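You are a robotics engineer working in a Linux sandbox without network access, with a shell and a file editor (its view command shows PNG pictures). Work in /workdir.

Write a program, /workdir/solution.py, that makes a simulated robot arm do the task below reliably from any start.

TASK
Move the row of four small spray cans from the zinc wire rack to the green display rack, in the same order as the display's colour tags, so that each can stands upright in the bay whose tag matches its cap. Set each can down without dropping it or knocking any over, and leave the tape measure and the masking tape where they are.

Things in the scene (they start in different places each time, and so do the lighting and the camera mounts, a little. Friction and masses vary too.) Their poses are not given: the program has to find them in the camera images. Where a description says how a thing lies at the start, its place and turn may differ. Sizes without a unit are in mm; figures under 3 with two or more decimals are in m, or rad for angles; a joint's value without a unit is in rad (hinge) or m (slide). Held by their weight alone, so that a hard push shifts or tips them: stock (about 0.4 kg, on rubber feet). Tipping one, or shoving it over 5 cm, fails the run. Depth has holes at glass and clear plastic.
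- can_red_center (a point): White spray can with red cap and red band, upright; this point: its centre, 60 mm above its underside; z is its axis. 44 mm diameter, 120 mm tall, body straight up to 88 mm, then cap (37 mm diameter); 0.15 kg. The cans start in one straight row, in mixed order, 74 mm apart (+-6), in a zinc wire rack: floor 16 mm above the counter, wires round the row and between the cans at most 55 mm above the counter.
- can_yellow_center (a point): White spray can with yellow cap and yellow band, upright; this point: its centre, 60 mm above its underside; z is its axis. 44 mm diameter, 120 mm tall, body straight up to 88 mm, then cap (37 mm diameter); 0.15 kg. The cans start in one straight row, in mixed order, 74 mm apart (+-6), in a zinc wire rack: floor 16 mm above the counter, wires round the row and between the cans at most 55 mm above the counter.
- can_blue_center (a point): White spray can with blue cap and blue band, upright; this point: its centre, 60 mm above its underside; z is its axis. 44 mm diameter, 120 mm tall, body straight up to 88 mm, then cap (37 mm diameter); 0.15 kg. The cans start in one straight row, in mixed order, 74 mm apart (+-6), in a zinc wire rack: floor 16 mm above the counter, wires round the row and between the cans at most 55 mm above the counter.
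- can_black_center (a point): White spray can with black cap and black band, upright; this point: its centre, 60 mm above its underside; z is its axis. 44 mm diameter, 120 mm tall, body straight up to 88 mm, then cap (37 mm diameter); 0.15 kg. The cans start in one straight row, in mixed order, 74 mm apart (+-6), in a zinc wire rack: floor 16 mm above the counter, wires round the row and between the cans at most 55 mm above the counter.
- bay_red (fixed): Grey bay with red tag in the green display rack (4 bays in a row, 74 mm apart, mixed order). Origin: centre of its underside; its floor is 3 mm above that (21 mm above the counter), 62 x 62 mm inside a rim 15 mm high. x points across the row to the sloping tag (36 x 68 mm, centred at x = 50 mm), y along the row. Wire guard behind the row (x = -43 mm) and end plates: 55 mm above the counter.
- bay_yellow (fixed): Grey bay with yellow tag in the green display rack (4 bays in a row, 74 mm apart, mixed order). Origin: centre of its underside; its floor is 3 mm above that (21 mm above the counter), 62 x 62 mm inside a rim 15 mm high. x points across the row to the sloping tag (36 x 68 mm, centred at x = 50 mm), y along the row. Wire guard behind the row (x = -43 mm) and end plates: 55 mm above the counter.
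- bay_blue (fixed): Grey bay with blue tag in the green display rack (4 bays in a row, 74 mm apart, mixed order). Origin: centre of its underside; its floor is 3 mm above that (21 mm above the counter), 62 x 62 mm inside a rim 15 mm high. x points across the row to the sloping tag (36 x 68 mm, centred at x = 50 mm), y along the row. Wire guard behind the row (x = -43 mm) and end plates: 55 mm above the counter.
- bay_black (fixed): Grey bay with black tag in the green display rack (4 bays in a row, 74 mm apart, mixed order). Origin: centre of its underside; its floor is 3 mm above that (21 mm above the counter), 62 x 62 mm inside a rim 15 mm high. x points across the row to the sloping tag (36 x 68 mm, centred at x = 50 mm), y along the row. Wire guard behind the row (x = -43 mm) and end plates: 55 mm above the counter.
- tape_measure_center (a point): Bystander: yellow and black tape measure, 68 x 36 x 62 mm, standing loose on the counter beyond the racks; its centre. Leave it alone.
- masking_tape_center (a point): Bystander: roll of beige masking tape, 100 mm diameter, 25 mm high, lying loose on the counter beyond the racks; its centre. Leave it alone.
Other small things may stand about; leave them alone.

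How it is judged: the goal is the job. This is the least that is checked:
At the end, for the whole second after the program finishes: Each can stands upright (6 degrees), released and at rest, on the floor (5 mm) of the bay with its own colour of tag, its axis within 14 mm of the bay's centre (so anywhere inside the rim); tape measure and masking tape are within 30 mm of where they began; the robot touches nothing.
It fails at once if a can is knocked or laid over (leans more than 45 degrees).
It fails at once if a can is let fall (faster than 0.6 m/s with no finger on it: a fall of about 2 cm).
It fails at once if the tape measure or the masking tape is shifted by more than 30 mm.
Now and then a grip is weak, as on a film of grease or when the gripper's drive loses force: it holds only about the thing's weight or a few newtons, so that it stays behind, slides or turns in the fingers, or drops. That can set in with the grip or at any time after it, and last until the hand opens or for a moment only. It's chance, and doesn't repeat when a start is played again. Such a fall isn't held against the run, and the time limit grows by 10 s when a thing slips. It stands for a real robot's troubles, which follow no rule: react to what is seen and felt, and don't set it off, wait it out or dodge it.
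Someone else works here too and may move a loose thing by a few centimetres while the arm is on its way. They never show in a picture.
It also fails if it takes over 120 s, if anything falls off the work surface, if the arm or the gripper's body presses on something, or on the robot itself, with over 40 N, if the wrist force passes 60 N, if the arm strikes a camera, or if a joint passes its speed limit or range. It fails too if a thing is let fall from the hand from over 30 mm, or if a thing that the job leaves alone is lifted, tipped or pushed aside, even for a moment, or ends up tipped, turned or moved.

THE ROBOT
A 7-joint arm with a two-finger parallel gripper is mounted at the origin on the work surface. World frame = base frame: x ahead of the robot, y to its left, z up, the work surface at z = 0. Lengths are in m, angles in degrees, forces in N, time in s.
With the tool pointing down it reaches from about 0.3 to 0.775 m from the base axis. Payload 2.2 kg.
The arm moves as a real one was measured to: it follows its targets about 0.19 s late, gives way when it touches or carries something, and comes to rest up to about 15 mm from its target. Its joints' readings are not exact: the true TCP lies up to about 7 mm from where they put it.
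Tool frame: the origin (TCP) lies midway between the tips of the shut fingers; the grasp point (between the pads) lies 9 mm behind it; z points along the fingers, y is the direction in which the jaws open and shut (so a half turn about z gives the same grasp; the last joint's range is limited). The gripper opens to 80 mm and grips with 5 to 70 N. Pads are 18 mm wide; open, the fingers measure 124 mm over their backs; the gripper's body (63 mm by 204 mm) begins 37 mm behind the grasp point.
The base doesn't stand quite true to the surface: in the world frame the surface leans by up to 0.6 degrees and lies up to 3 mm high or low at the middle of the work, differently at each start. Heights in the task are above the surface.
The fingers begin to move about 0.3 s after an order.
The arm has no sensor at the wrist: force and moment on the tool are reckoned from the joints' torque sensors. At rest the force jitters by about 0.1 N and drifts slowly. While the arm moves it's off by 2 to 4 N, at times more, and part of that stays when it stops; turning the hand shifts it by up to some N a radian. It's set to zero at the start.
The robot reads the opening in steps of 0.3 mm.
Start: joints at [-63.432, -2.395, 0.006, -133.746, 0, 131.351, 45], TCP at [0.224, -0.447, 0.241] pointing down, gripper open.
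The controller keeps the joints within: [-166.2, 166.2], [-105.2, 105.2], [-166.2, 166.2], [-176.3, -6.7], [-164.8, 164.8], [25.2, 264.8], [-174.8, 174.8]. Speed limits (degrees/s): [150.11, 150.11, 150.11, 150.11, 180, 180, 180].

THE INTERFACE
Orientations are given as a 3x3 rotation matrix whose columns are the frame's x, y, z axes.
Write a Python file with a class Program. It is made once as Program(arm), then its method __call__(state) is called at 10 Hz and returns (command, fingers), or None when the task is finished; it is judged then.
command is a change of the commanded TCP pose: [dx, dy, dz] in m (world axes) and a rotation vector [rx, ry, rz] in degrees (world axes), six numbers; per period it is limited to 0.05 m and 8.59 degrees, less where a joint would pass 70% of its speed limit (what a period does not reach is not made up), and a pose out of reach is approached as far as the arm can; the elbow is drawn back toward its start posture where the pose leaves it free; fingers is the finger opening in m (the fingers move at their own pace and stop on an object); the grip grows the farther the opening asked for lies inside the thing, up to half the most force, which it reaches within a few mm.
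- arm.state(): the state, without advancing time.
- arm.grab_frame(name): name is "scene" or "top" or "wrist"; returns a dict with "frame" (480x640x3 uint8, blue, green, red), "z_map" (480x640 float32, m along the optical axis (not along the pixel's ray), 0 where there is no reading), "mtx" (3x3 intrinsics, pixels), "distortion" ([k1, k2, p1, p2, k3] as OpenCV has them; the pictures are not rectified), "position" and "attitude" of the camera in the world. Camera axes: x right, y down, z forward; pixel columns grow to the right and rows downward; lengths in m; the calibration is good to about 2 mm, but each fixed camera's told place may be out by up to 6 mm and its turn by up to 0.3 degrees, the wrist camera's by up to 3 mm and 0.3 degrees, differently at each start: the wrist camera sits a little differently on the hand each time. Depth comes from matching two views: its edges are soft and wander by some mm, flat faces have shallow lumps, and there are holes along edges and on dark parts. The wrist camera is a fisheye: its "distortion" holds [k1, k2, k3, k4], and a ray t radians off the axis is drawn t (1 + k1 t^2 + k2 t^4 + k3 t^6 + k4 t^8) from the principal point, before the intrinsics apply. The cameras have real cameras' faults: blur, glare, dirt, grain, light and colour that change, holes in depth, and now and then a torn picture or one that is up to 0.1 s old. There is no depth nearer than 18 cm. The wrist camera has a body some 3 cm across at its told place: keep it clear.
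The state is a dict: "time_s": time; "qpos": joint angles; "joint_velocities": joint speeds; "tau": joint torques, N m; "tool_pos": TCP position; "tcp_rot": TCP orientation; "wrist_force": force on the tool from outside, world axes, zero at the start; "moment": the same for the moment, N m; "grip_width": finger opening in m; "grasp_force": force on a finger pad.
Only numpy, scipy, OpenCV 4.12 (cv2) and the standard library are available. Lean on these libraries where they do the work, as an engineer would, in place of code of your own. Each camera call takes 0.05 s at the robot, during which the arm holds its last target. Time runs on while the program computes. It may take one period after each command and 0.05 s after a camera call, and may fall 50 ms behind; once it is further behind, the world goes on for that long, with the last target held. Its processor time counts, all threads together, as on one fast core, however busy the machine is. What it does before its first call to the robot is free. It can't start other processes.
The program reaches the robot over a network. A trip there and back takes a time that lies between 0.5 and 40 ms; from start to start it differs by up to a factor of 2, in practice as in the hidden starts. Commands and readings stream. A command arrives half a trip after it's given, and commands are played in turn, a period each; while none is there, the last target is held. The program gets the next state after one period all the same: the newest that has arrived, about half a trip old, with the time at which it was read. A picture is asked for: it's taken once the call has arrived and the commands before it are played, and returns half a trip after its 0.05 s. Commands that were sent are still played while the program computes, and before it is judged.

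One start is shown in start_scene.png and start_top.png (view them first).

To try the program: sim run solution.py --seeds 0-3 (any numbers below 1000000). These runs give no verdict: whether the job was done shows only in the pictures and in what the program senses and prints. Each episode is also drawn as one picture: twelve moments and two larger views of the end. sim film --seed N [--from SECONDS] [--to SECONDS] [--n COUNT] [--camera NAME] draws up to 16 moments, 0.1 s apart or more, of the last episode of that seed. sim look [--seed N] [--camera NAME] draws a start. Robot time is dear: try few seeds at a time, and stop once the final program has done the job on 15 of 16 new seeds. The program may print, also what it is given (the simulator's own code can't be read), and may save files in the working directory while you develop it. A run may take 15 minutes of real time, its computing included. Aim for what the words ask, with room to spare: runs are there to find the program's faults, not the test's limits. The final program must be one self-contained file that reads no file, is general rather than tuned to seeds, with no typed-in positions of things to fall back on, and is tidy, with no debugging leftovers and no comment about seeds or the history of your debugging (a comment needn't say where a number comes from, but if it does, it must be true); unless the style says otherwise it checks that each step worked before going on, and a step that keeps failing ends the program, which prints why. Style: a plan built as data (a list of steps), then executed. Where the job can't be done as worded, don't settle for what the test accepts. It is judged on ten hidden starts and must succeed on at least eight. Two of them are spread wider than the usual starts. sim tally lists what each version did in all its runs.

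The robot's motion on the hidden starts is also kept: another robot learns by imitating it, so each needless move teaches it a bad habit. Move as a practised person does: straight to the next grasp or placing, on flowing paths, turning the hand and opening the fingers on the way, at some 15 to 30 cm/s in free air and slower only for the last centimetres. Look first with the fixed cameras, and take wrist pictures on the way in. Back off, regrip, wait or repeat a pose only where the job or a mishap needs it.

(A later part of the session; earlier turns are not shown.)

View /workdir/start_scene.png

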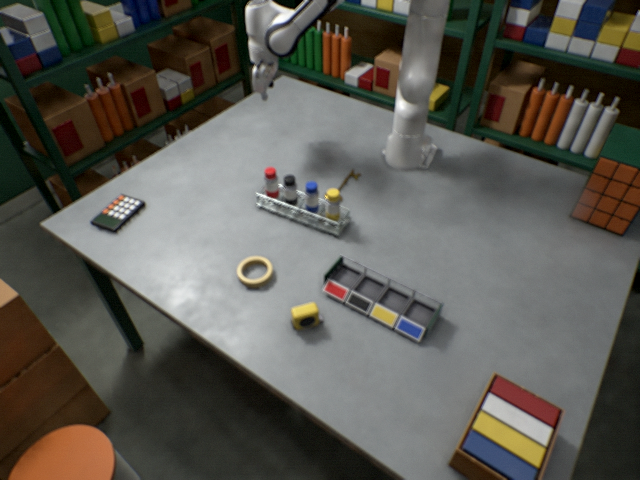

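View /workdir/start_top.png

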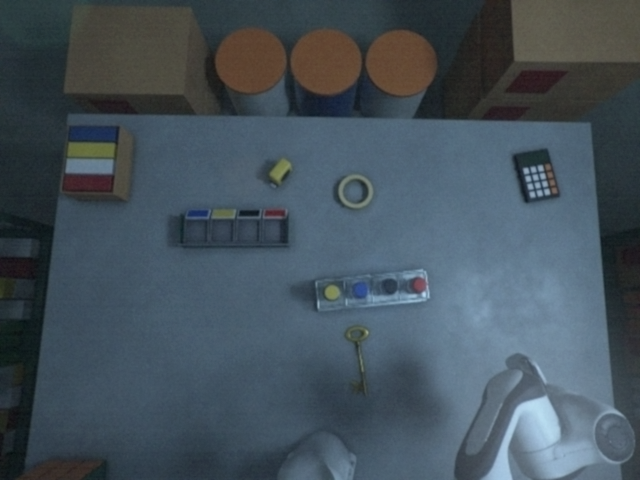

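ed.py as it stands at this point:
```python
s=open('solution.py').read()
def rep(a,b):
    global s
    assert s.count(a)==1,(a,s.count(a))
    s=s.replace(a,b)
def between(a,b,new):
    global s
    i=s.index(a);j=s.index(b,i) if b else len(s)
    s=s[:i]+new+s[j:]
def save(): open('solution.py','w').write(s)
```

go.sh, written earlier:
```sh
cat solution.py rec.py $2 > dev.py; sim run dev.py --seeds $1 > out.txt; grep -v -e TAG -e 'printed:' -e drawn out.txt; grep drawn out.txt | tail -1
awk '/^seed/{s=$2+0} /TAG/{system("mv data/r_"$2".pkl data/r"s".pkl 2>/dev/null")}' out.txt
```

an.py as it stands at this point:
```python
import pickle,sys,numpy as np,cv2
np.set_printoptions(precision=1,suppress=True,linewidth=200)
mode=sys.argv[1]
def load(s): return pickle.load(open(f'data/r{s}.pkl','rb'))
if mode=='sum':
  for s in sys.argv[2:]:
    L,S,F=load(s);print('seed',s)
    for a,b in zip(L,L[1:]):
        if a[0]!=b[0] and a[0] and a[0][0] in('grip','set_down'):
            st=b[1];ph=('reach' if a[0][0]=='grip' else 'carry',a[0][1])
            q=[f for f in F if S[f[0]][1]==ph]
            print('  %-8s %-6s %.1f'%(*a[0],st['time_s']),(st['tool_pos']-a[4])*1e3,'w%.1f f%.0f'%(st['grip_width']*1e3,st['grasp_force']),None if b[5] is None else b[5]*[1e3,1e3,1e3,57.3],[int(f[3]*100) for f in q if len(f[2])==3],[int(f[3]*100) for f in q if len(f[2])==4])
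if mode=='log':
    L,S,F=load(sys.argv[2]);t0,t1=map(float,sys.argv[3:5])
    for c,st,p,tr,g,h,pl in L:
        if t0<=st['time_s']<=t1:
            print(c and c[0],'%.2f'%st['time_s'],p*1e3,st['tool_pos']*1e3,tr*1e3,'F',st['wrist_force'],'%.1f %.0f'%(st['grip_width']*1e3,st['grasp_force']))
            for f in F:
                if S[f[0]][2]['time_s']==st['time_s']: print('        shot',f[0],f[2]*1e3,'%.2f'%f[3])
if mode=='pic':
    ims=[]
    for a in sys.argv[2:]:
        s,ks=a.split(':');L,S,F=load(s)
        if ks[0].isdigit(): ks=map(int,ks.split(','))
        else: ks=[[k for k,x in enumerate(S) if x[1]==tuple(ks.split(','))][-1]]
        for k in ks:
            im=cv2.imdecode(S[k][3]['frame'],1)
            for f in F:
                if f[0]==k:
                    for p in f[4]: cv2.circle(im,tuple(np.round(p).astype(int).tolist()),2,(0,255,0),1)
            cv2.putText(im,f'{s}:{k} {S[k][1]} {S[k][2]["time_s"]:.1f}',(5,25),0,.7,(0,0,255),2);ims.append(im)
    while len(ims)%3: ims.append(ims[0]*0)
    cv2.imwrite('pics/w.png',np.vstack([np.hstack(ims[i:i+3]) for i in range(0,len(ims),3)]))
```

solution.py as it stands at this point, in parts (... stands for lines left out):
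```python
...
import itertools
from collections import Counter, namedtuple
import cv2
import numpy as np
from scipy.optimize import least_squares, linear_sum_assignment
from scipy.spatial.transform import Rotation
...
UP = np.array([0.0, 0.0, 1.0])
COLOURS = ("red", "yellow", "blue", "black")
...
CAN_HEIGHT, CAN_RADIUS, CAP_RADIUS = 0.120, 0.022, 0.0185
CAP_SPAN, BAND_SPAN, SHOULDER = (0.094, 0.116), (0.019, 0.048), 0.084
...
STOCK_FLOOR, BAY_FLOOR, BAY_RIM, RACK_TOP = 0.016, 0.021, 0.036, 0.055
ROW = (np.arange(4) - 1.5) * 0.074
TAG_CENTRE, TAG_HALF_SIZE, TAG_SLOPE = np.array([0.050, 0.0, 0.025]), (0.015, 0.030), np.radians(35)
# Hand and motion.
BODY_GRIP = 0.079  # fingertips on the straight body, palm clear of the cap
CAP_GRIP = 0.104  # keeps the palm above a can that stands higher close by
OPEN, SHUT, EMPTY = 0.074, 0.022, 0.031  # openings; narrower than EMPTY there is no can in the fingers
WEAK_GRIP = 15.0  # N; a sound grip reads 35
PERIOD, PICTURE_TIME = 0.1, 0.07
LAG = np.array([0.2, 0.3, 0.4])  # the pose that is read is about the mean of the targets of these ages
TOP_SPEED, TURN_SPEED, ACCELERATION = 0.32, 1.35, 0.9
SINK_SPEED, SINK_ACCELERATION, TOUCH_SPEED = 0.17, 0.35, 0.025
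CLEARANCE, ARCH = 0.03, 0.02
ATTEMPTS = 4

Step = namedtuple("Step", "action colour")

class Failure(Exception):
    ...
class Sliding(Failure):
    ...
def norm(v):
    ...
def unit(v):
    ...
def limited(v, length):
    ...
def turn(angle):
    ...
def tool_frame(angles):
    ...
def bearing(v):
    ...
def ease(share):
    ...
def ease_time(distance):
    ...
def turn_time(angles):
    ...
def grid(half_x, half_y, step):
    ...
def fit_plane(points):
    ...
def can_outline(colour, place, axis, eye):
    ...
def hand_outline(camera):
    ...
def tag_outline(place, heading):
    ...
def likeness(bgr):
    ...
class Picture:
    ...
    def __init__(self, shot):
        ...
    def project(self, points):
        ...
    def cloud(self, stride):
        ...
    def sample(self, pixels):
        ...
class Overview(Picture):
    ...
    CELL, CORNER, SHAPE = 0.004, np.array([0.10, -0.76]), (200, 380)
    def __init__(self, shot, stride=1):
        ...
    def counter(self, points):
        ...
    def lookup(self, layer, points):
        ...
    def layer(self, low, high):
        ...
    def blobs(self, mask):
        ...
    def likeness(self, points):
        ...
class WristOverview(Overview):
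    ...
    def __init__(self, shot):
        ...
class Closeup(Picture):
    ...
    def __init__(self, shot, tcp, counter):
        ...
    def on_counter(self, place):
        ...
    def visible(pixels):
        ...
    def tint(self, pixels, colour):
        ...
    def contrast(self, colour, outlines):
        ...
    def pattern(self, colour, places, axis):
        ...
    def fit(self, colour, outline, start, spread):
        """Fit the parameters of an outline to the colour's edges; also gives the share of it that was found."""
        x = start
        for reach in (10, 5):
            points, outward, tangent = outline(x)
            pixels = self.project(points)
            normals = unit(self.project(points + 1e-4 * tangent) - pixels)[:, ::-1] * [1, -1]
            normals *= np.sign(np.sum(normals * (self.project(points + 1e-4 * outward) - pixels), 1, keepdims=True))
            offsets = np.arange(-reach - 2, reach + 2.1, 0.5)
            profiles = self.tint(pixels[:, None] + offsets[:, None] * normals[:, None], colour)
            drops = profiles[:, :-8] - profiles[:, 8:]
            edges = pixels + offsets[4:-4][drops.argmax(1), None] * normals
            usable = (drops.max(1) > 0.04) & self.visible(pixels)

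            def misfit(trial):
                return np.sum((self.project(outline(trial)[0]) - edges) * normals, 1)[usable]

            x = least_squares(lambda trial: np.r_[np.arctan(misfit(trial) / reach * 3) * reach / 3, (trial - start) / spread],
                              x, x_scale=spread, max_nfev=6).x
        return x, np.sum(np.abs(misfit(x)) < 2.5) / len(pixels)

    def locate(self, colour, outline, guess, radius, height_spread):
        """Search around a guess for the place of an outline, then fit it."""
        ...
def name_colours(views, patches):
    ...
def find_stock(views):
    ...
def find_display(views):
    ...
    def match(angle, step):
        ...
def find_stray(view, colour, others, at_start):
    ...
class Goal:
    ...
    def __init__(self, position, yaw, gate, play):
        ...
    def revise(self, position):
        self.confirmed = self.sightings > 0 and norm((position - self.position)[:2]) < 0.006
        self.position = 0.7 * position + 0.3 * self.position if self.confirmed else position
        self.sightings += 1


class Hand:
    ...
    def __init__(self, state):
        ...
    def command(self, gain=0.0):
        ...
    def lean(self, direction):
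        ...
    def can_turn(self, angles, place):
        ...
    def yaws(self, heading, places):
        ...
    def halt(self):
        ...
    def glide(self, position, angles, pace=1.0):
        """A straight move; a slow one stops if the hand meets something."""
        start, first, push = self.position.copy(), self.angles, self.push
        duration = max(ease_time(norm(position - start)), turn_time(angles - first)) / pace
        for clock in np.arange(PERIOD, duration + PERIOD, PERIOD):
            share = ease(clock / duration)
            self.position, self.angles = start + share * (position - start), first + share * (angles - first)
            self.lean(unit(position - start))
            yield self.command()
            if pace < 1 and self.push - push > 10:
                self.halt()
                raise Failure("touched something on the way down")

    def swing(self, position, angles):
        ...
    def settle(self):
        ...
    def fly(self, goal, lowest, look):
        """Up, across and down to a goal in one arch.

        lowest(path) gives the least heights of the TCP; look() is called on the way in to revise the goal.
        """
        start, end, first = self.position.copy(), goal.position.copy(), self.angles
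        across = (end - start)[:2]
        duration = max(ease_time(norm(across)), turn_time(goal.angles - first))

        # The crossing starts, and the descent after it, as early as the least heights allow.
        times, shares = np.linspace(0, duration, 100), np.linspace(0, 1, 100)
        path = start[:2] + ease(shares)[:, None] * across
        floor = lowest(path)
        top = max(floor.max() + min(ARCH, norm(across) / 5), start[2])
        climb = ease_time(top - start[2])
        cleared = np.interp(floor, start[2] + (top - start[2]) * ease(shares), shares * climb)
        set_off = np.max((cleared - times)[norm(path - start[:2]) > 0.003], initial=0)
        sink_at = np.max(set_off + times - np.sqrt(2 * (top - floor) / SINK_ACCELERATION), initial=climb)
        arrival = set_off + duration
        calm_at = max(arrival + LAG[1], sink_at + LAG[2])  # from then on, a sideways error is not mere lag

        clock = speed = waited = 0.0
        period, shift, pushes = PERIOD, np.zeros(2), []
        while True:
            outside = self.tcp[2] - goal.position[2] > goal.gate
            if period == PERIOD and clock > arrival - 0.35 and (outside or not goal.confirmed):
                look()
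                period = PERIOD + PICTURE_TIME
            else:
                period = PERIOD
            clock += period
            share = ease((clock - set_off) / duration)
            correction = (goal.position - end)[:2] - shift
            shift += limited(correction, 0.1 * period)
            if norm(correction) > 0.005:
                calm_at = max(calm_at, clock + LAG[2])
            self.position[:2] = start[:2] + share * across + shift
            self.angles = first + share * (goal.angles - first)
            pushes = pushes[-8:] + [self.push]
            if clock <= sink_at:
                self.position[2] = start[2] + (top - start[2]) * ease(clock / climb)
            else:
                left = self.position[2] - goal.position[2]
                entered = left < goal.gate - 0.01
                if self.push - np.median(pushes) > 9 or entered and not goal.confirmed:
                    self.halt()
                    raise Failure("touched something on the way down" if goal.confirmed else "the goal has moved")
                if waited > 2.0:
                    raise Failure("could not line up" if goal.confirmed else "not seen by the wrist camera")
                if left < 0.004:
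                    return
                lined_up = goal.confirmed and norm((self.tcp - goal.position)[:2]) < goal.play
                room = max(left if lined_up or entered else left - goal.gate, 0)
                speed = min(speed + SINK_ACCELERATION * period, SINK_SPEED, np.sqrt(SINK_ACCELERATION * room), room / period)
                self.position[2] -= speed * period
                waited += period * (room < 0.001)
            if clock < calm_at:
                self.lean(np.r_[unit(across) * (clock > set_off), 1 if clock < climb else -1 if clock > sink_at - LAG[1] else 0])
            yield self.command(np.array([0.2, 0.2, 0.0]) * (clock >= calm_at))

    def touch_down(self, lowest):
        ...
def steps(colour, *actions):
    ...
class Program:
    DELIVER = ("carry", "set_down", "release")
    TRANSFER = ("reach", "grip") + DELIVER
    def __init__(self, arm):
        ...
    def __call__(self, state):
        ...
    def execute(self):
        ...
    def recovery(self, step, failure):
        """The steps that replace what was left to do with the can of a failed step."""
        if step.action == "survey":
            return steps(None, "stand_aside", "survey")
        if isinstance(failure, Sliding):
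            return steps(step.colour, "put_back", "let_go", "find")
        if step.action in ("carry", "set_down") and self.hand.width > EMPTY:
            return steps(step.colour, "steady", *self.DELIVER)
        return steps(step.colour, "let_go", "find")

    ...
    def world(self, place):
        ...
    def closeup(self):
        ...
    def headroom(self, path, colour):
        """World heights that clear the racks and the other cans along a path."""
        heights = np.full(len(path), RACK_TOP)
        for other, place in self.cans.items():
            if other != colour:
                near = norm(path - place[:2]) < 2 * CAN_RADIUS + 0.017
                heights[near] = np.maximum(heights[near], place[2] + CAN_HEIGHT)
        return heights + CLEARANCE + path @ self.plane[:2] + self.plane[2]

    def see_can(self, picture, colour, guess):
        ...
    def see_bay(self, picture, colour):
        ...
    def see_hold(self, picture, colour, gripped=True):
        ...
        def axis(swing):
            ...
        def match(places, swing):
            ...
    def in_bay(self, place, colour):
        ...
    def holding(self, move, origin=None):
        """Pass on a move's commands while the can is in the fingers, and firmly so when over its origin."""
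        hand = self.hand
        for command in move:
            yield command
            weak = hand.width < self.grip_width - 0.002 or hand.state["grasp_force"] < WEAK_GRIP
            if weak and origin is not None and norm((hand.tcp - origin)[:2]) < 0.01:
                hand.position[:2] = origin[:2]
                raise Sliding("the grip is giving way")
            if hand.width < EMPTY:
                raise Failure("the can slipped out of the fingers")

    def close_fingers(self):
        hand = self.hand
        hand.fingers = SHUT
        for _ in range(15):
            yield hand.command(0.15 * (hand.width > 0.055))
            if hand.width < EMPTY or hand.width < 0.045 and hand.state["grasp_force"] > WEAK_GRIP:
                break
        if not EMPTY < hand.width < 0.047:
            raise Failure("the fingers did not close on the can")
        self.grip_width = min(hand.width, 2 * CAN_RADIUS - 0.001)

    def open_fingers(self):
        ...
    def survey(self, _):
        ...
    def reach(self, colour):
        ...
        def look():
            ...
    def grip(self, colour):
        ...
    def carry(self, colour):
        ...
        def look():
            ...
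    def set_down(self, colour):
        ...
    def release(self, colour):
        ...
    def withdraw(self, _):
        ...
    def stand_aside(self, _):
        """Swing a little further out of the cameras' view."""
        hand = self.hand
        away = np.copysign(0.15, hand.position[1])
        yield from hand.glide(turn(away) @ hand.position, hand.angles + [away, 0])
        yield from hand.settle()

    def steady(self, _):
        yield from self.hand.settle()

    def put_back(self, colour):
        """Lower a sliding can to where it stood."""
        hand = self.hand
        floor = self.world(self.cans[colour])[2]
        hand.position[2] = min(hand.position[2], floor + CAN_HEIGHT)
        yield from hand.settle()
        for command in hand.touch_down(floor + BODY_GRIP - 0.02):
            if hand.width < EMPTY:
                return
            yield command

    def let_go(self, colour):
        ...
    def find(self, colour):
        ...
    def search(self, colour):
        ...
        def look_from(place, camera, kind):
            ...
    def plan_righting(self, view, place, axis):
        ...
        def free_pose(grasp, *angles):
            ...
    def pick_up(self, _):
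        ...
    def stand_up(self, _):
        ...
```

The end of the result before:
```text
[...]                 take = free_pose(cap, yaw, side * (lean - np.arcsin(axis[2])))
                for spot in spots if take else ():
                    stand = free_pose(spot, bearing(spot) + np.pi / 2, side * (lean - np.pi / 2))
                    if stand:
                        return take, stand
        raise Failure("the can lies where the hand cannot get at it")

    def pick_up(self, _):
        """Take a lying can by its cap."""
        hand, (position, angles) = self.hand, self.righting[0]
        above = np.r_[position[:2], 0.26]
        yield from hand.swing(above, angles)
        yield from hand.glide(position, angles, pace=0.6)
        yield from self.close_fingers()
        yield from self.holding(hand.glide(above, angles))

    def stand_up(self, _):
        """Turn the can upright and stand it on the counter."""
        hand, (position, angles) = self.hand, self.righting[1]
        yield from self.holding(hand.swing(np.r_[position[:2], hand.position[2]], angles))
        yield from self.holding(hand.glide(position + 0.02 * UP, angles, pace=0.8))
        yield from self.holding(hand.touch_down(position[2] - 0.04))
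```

```bash
cd /workdir; python3 - <<'E'
from ed import *
rep('''        self.confirmed = self.sightings > 0 and norm((position - self.position)[:2]) < 0.006
''','''        """Take in a sighting; two that agree confirm the goal, and one well off puts it in doubt again."""
        tolerance = self.play + 0.002 if self.confirmed else 0.006
        self.confirmed = self.sightings > 0 and norm((position - self.position)[:2]) < tolerance
''')
rep('''                near = norm(path - place[:2]) < 2 * CAN_RADIUS + 0.017
''','''                distances = norm(path - place[:2])
                near = distances < np.clip(distances[[0, -1]].min() - 0.01, 0.058, 0.08)  # closer to a row's neighbour
''')
rep('steps(step.colour, "steady", *self.DELIVER)','steps(step.colour, "resume")')
rep('''    def steady(self, _):
        yield from self.hand.settle()
''','''    def resume(self, colour):
        """With the can still in hand: set it down if it is inside its bay, or else bring it in again."""
        yield from self.hand.settle()
        place = self.see_hold(self.closeup(), colour)
        inside = place is not None and self.in_bay(place, colour)
        self.plan[:0] = steps(colour, *(self.DELIVER[1:] if inside else self.DELIVER))
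''')
rep('''            if hand.width < EMPTY:
                raise Failure("the can slipped''','''            if hand.width < EMPTY:
                hand.position[2] = max(hand.position[2], hand.tcp[2])
                raise Failure("the can slipped''')
rep('''            yield hand.command(0.15 * (hand.width > 0.055))
            if hand.width < EMPTY or hand.width < 0.045 and hand.state["grasp_force"] > WEAK_GRIP:
''','''            before = hand.width
            yield hand.command(0.15 * (before > 0.055))
            if hand.width < 0.045 and (hand.state["grasp_force"] > WEAK_GRIP or before - hand.width < 0.001):
''')
rep('''                self.lean(np.r_[unit(across) * (clock > set_off), 1 if clock < climb else -1 if clock > sink_at - LAG[1] else 0])
''','''                rising = 1 if clock < climb else -1 if clock > sink_at - LAG[1] else 0
                self.lean(np.r_[unit(across) * (clock > set_off), rising])
''')
rep('''                speed = min(speed + SINK_ACCELERATION * period, SINK_SPEED, np.sqrt(SINK_ACCELERATION * room), room / period)
''','''                braking = min(np.sqrt(SINK_ACCELERATION * room), room / period)
                speed = min(speed + SINK_ACCELERATION * period, SINK_SPEED, braking)
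''')
between("            x = least_squares(lambda","        return x, np.sum",'''            def residuals(trial):
                softened = np.arctan(misfit(trial) / reach * 3) * reach / 3  # stray edges count for little
                return np.r_[softened, (trial - start) / spread]

            x = least_squares(residuals, x, x_scale=spread, max_nfev=6).x
''')
rep("# closer to a row's neighbour","# less berth for a neighbour")
import ed; ed.s=ed.s.replace("self.lean(","self.anticipate(").replace("def lean(","def anticipate(")
save()
E
bash go.sh 13-16; python3 an.py sum 13 14 15 16
cat > pl.py <<'E'
import pickle,sys,numpy as np,cv2
rows=[]
for s in sys.argv[1:]:
    L=pickle.load(open(f'data/r{s}.pkl','rb'))[0];T=np.array([l[1]['time_s'] for l in L]);P=np.array([l[1]['tool_pos'] for l in L]);v=np.linalg.norm(np.diff(P,axis=0),axis=1)/np.diff(T)
    im=np.full((300,1800,3),255,np.uint8)
    for y in(.1,.2,.3): cv2.line(im,(0,int(290-y*750)),(1250,int(290-y*750)),(200,200,200))
    for pts,c in((np.c_[T[1:]*28,290-v*750],(0,0,200)),(np.c_[T*28,290-P[:,2]*750],(200,0,0)),(np.c_[1530+P[:,1]*560,290-P[:,2]*750],(0,120,0))): cv2.polylines(im,[pts.astype(np.int32)],False,c,1,16)
    rows.append(im)
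cv2.imwrite('pics/w.png',np.vstack(rows))
E
python3 pl.py 13 14 15 16
```

View /workdir/pics/w.png

```text
seed 13: ran (33.94 s, 0.05 s of it while the program computed)
  peaks (forces smoothed over 0.04 s; joint_speed as a share of its limit): {'wrist_N': 5.24, 'joint_speed': 0.24}
    All four cans stand in their bays.
seed 14: ran (35.44 s, 0.05 s of it while the program computed)
  peaks (forces smoothed over 0.04 s; joint_speed as a share of its limit): {'wrist_N': 5.23, 'joint_speed': 0.31}
    All four cans stand in their bays.
seed 15: ran (35.18 s, 0.06 s of it while the program computed)
  peaks (forces smoothed over 0.04 s; joint_speed as a share of its limit): {'wrist_N': 8.57, 'joint_speed': 0.3}
    All four cans stand in their bays.
seed 16: ran (39.48 s, 0.06 s of it while the program computed)
  peaks (forces smoothed over 0.04 s; joint_speed as a share of its limit): {'wrist_N': 7.3, 'joint_speed': 0.3}
    All four cans stand in their bays.
4 run
seed 16 drawn, picture: /workdir/pics/film_33_16.png
seed 13
  grip     black  4.7 [ 1.  -1.3 -1.7] w43.2 f35 [ 1.3  0.  77.4 -0.1] [40, 74, 82, 77] []
  set_down black  7.2 [ 1.4  0.5 -6.5] w43.2 f35 [ 1.8  0.9 77.4  0.1] [75, 100, 100] [50, 45, 45]
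  grip     blue   10.7 [ 0.5  0.4 -0.2] w43.2 f35 [ 0.6  1.2 78.7 -0.6] [73, 77, 96] []
  set_down blue   14.0 [ 2.5  1.2 -6.4] w43.2 f35 [ 1.   0.8 78.7 -1.3] [75, 100, 100, 100, 100] [58, 60, 58, 62, 60]
  grip     yellow 18.0 [-0.   0.3 -1.9] w43.2 f35 [ 0.2 -0.1 77.  -0.4] [47, 64, 92, 98] []
  set_down yellow 21.9 [ 1.4 -0.2 -6.2] w43.2 f35 [-0.   0.8 77.  -0.9] [87, 100, 100, 100] [50, 50, 50, 49]
  grip     red    26.9 [ 1.   0.3 -0.8] w43.2 f35 [-0.4  0.1 78.1 -0.1] [86, 98, 96] []
  set_down red    30.9 [ 2.8  0.7 -6.3] w43.2 f35 [-0.2  0.7 78.1 -0.8] [75, 100, 75, 80] [56, 52, 50, 52]
seed 14
  grip     black  3.8 [ 1.5 -0.5 -0.7] w43.2 f35 [-0.3  0.  77.9 -0.4] [56, 48, 72] []
  set_down black  7.0 [-0.8  0.1 -6.1] w43.2 f35 [ 2.5 -0.6 77.9 -2.1] [50, 47, 100, 75] [35, 45, 43, 41]
  grip     yellow 11.0 [-0.7  1.1 -0.7] w43.2 f35 [-0.4  0.5 78.3  0.2] [60, 75, 86] []
  set_down yellow 14.7 [ 1.4 -0.2 -5.8] w43.2 f35 [ 2.1  0.6 78.2 -1.6] [82, 100, 100, 100] [35, 41, 39, 39]
  grip     blue   19.4 [ 0.1  0.5 -0.9] w43.2 f35 [-0.   1.5 78.1  0. ] [54, 84, 90] []
  set_down blue   23.7 [ 1.4 -0.4 -5.9] w43.2 f35 [ 2.5  0.6 78.1 -2.1] [77, 100, 100, 100] [37, 41, 39, 43]
  grip     red    28.9 [ 1.2  0.1 -1.2] w43.2 f35 [-0.   1.5 77.8 -0.2] [58, 77, 90] []
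  set_down red    32.4 [ 0.4 -0.3 -6.1] w43.2 f35 [ 2.4  0.5 77.8 -2.4] [52, 100, 100] [45, 45, 45]
seed 15
  grip     blue   4.6 [ 1.2  0.3 -1.5] w42.9 f35 [-0.9  0.  77.5  0.1] [56, 43, 83, 83] []
  set_down blue   8.0 [ 0.4 -0.2 -6.1] w42.9 f35 [ 0.3 -4.3 77.6 -0.4] [35, 75, 75, 75] [37, 41, 41, 39]
  grip     red    11.9 [ 0.7  0.3 -1.6] w42.9 f35 [-0.4 -2.9 77.5 -0.1] [56, 52, 84, 73] []
  set_down red    15.6 [ 1.7 -1.1 -6.2] w42.9 f35 [ 2.6 -4.4 77.5 -1.1] [52, 100, 100, 100, 100] [41, 41, 43, 43, 41]
  grip     black  20.2 [ 1.9  0.2 -0.8] w42.9 f35 [-0.8 -3.3 78.3 -0.3] [41, 64, 72, 62] []
  set_down black  23.5 [ 0.3 -0.9 -6.4] w42.9 f35 [ 0.2 -3.4 78.2 -0.5] [35, 62, 100, 70] [40, 48, 40, 41]
  grip     yellow 27.6 [ 1.6 -0.2 -0.9] w42.9 f35 [-0.3 -3.1 78.1 -0.4] [66, 52, 90] []
  set_down yellow 32.2 [ 2.2 -1.3 -6.2] w42.9 f35 [ 1.8 -4.3 78.1 -1. ] [67, 100, 100, 100] [45, 45, 43, 45]
seed 16
  grip     red    4.8 [ 1.6 -0.4 -0.1] w43.2 f35 [-1.   0.  78.6  1. ] [66, 88, 83] []
  set_down red    8.0 [ 1.3  0.1 -6. ] w43.2 f35 [-0.1 -1.8 78.6  0.9] [75, 100, 100] [37, 47, 45]
  grip     yellow 12.2 [ 1.  -0.5 -0.6] w43.2 f35 [ 0.4 -2.7 78.5  0.1] [77, 86, 92] []
  set_down yellow 16.4 [ 1.8  0.2 -5.9] w43.2 f35 [ 0.3 -1.9 78.5  0.7] [75, 100, 100] [41, 43, 43]
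  grip     black  21.7 [ 2.  -0.5 -0.8] w43.2 f35 [ 0.3 -1.8 78.4  0.5] [54, 69, 64] []
  set_down black  26.0 [ 1.1  0.7 -6. ] w43.2 f35 [-0.3 -1.2 78.4  0.9] [75, 100, 100, 100] [54, 61, 56, 51]
  grip     blue   31.2 [ 2.4 -0.9 -1.2] w43.2 f35 [ 0.5 -2.2 77.9  0.7] [81, 88, 86] []
  set_down blue   36.5 [ 1.7  0.2 -5.8] w43.2 f35 [ 0.  -1.6 77.9  1. ] [80, 75, 100, 82] [58, 56, 54, 56]
```

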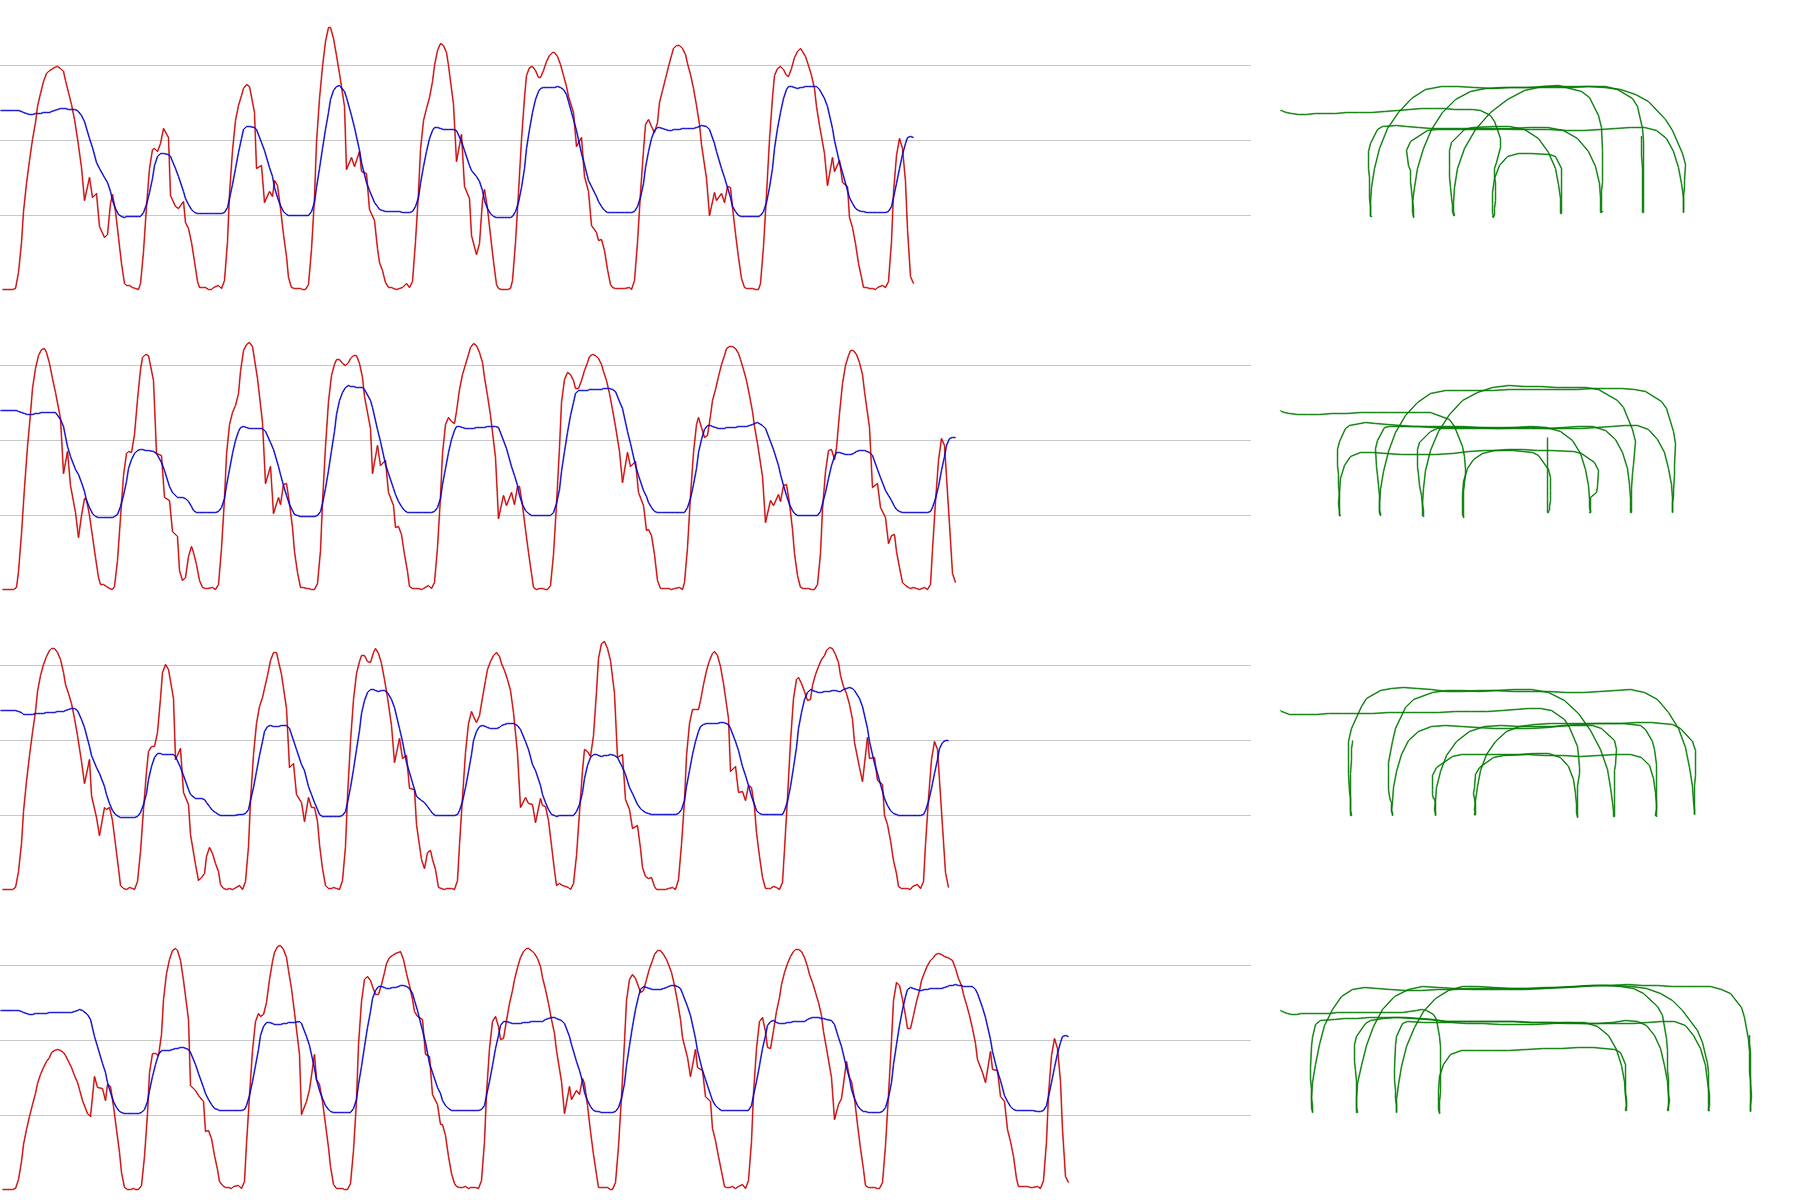

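```bash
cd /workdir; sed -i 's/= 0.32, 1.35, 0.9/= 0.29, 1.35, 0.9/' solution.py; sim run solution.py --seeds 100-107 | grep -v printed
```

```text
seed 100: ran (53.73 s, 0.11 s of it while the program computed)
  peaks (forces smoothed over 0.04 s; joint_speed as a share of its limit): {'wrist_N': 6.09, 'joint_speed': 0.25}
    26.5 s, carry yellow: the grip is giving way
    41.2 s, carry black: the grip is giving way
    All four cans stand in their bays.
seed 101: ran (35.97 s, 0.05 s of it while the program computed)
  peaks (forces smoothed over 0.04 s; joint_speed as a share of its limit): {'wrist_N': 7.69, 'joint_speed': 0.25}
    All four cans stand in their bays.
seed 102: ran (45.47 s, 0.12 s of it while the program computed)
  peaks (forces smoothed over 0.04 s; joint_speed as a share of its limit): {'wrist_N': 7.6, 'joint_speed': 0.27}
    23.1 s, carry black: the grip is giving way
    All four cans stand in their bays.
seed 103: ran (41.57 s, 0.05 s of it while the program computed)
  peaks (forces smoothed over 0.04 s; joint_speed as a share of its limit): {'wrist_N': 7.81, 'joint_speed': 0.3}
    All four cans stand in their bays.
seed 104: ran (35.94 s, 0.05 s of it while the program computed)
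  peaks (forces smoothed over 0.04 s; joint_speed as a share of its limit): {'wrist_N': 6.75, 'joint_speed': 0.28}
    All four cans stand in their bays.
seed 105: ran (47.33 s)
  peaks (forces smoothed over 0.04 s; joint_speed as a share of its limit): {'wrist_N': 12.69, 'joint_speed': 0.25}
    24.6 s, carry blue: the grip is giving way
    All four cans stand in their bays.
seed 106: ran (37.99 s, 0.07 s of it while the program computed)
  peaks (forces smoothed over 0.04 s; joint_speed as a share of its limit): {'wrist_N': 7.15, 'joint_speed': 0.36}
    All four cans stand in their bays.
seed 107: ran (38.58 s, 0.05 s of it while the program computed)
  peaks (forces smoothed over 0.04 s; joint_speed as a share of its limit): {'wrist_N': 6.46, 'joint_speed': 0.29}
    16.1 s, carry black: the goal has moved
    All four cans stand in their bays.
seed 100 drawn, picture: /workdir/pics/film_41_100.png
seed 101 drawn, picture: /workdir/pics/film_41_101.png
seed 102 drawn, picture: /workdir/pics/film_41_102.png
seed 103 drawn, picture: /workdir/pics/film_41_103.png
seed 104 drawn, picture: /workdir/pics/film_41_104.png
seed 105 drawn, picture: /workdir/pics/film_41_105.png
seed 106 drawn, picture: /workdir/pics/film_41_106.png
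seed 107 drawn, picture: /workdir/pics/film_41_107.png
8 run
```

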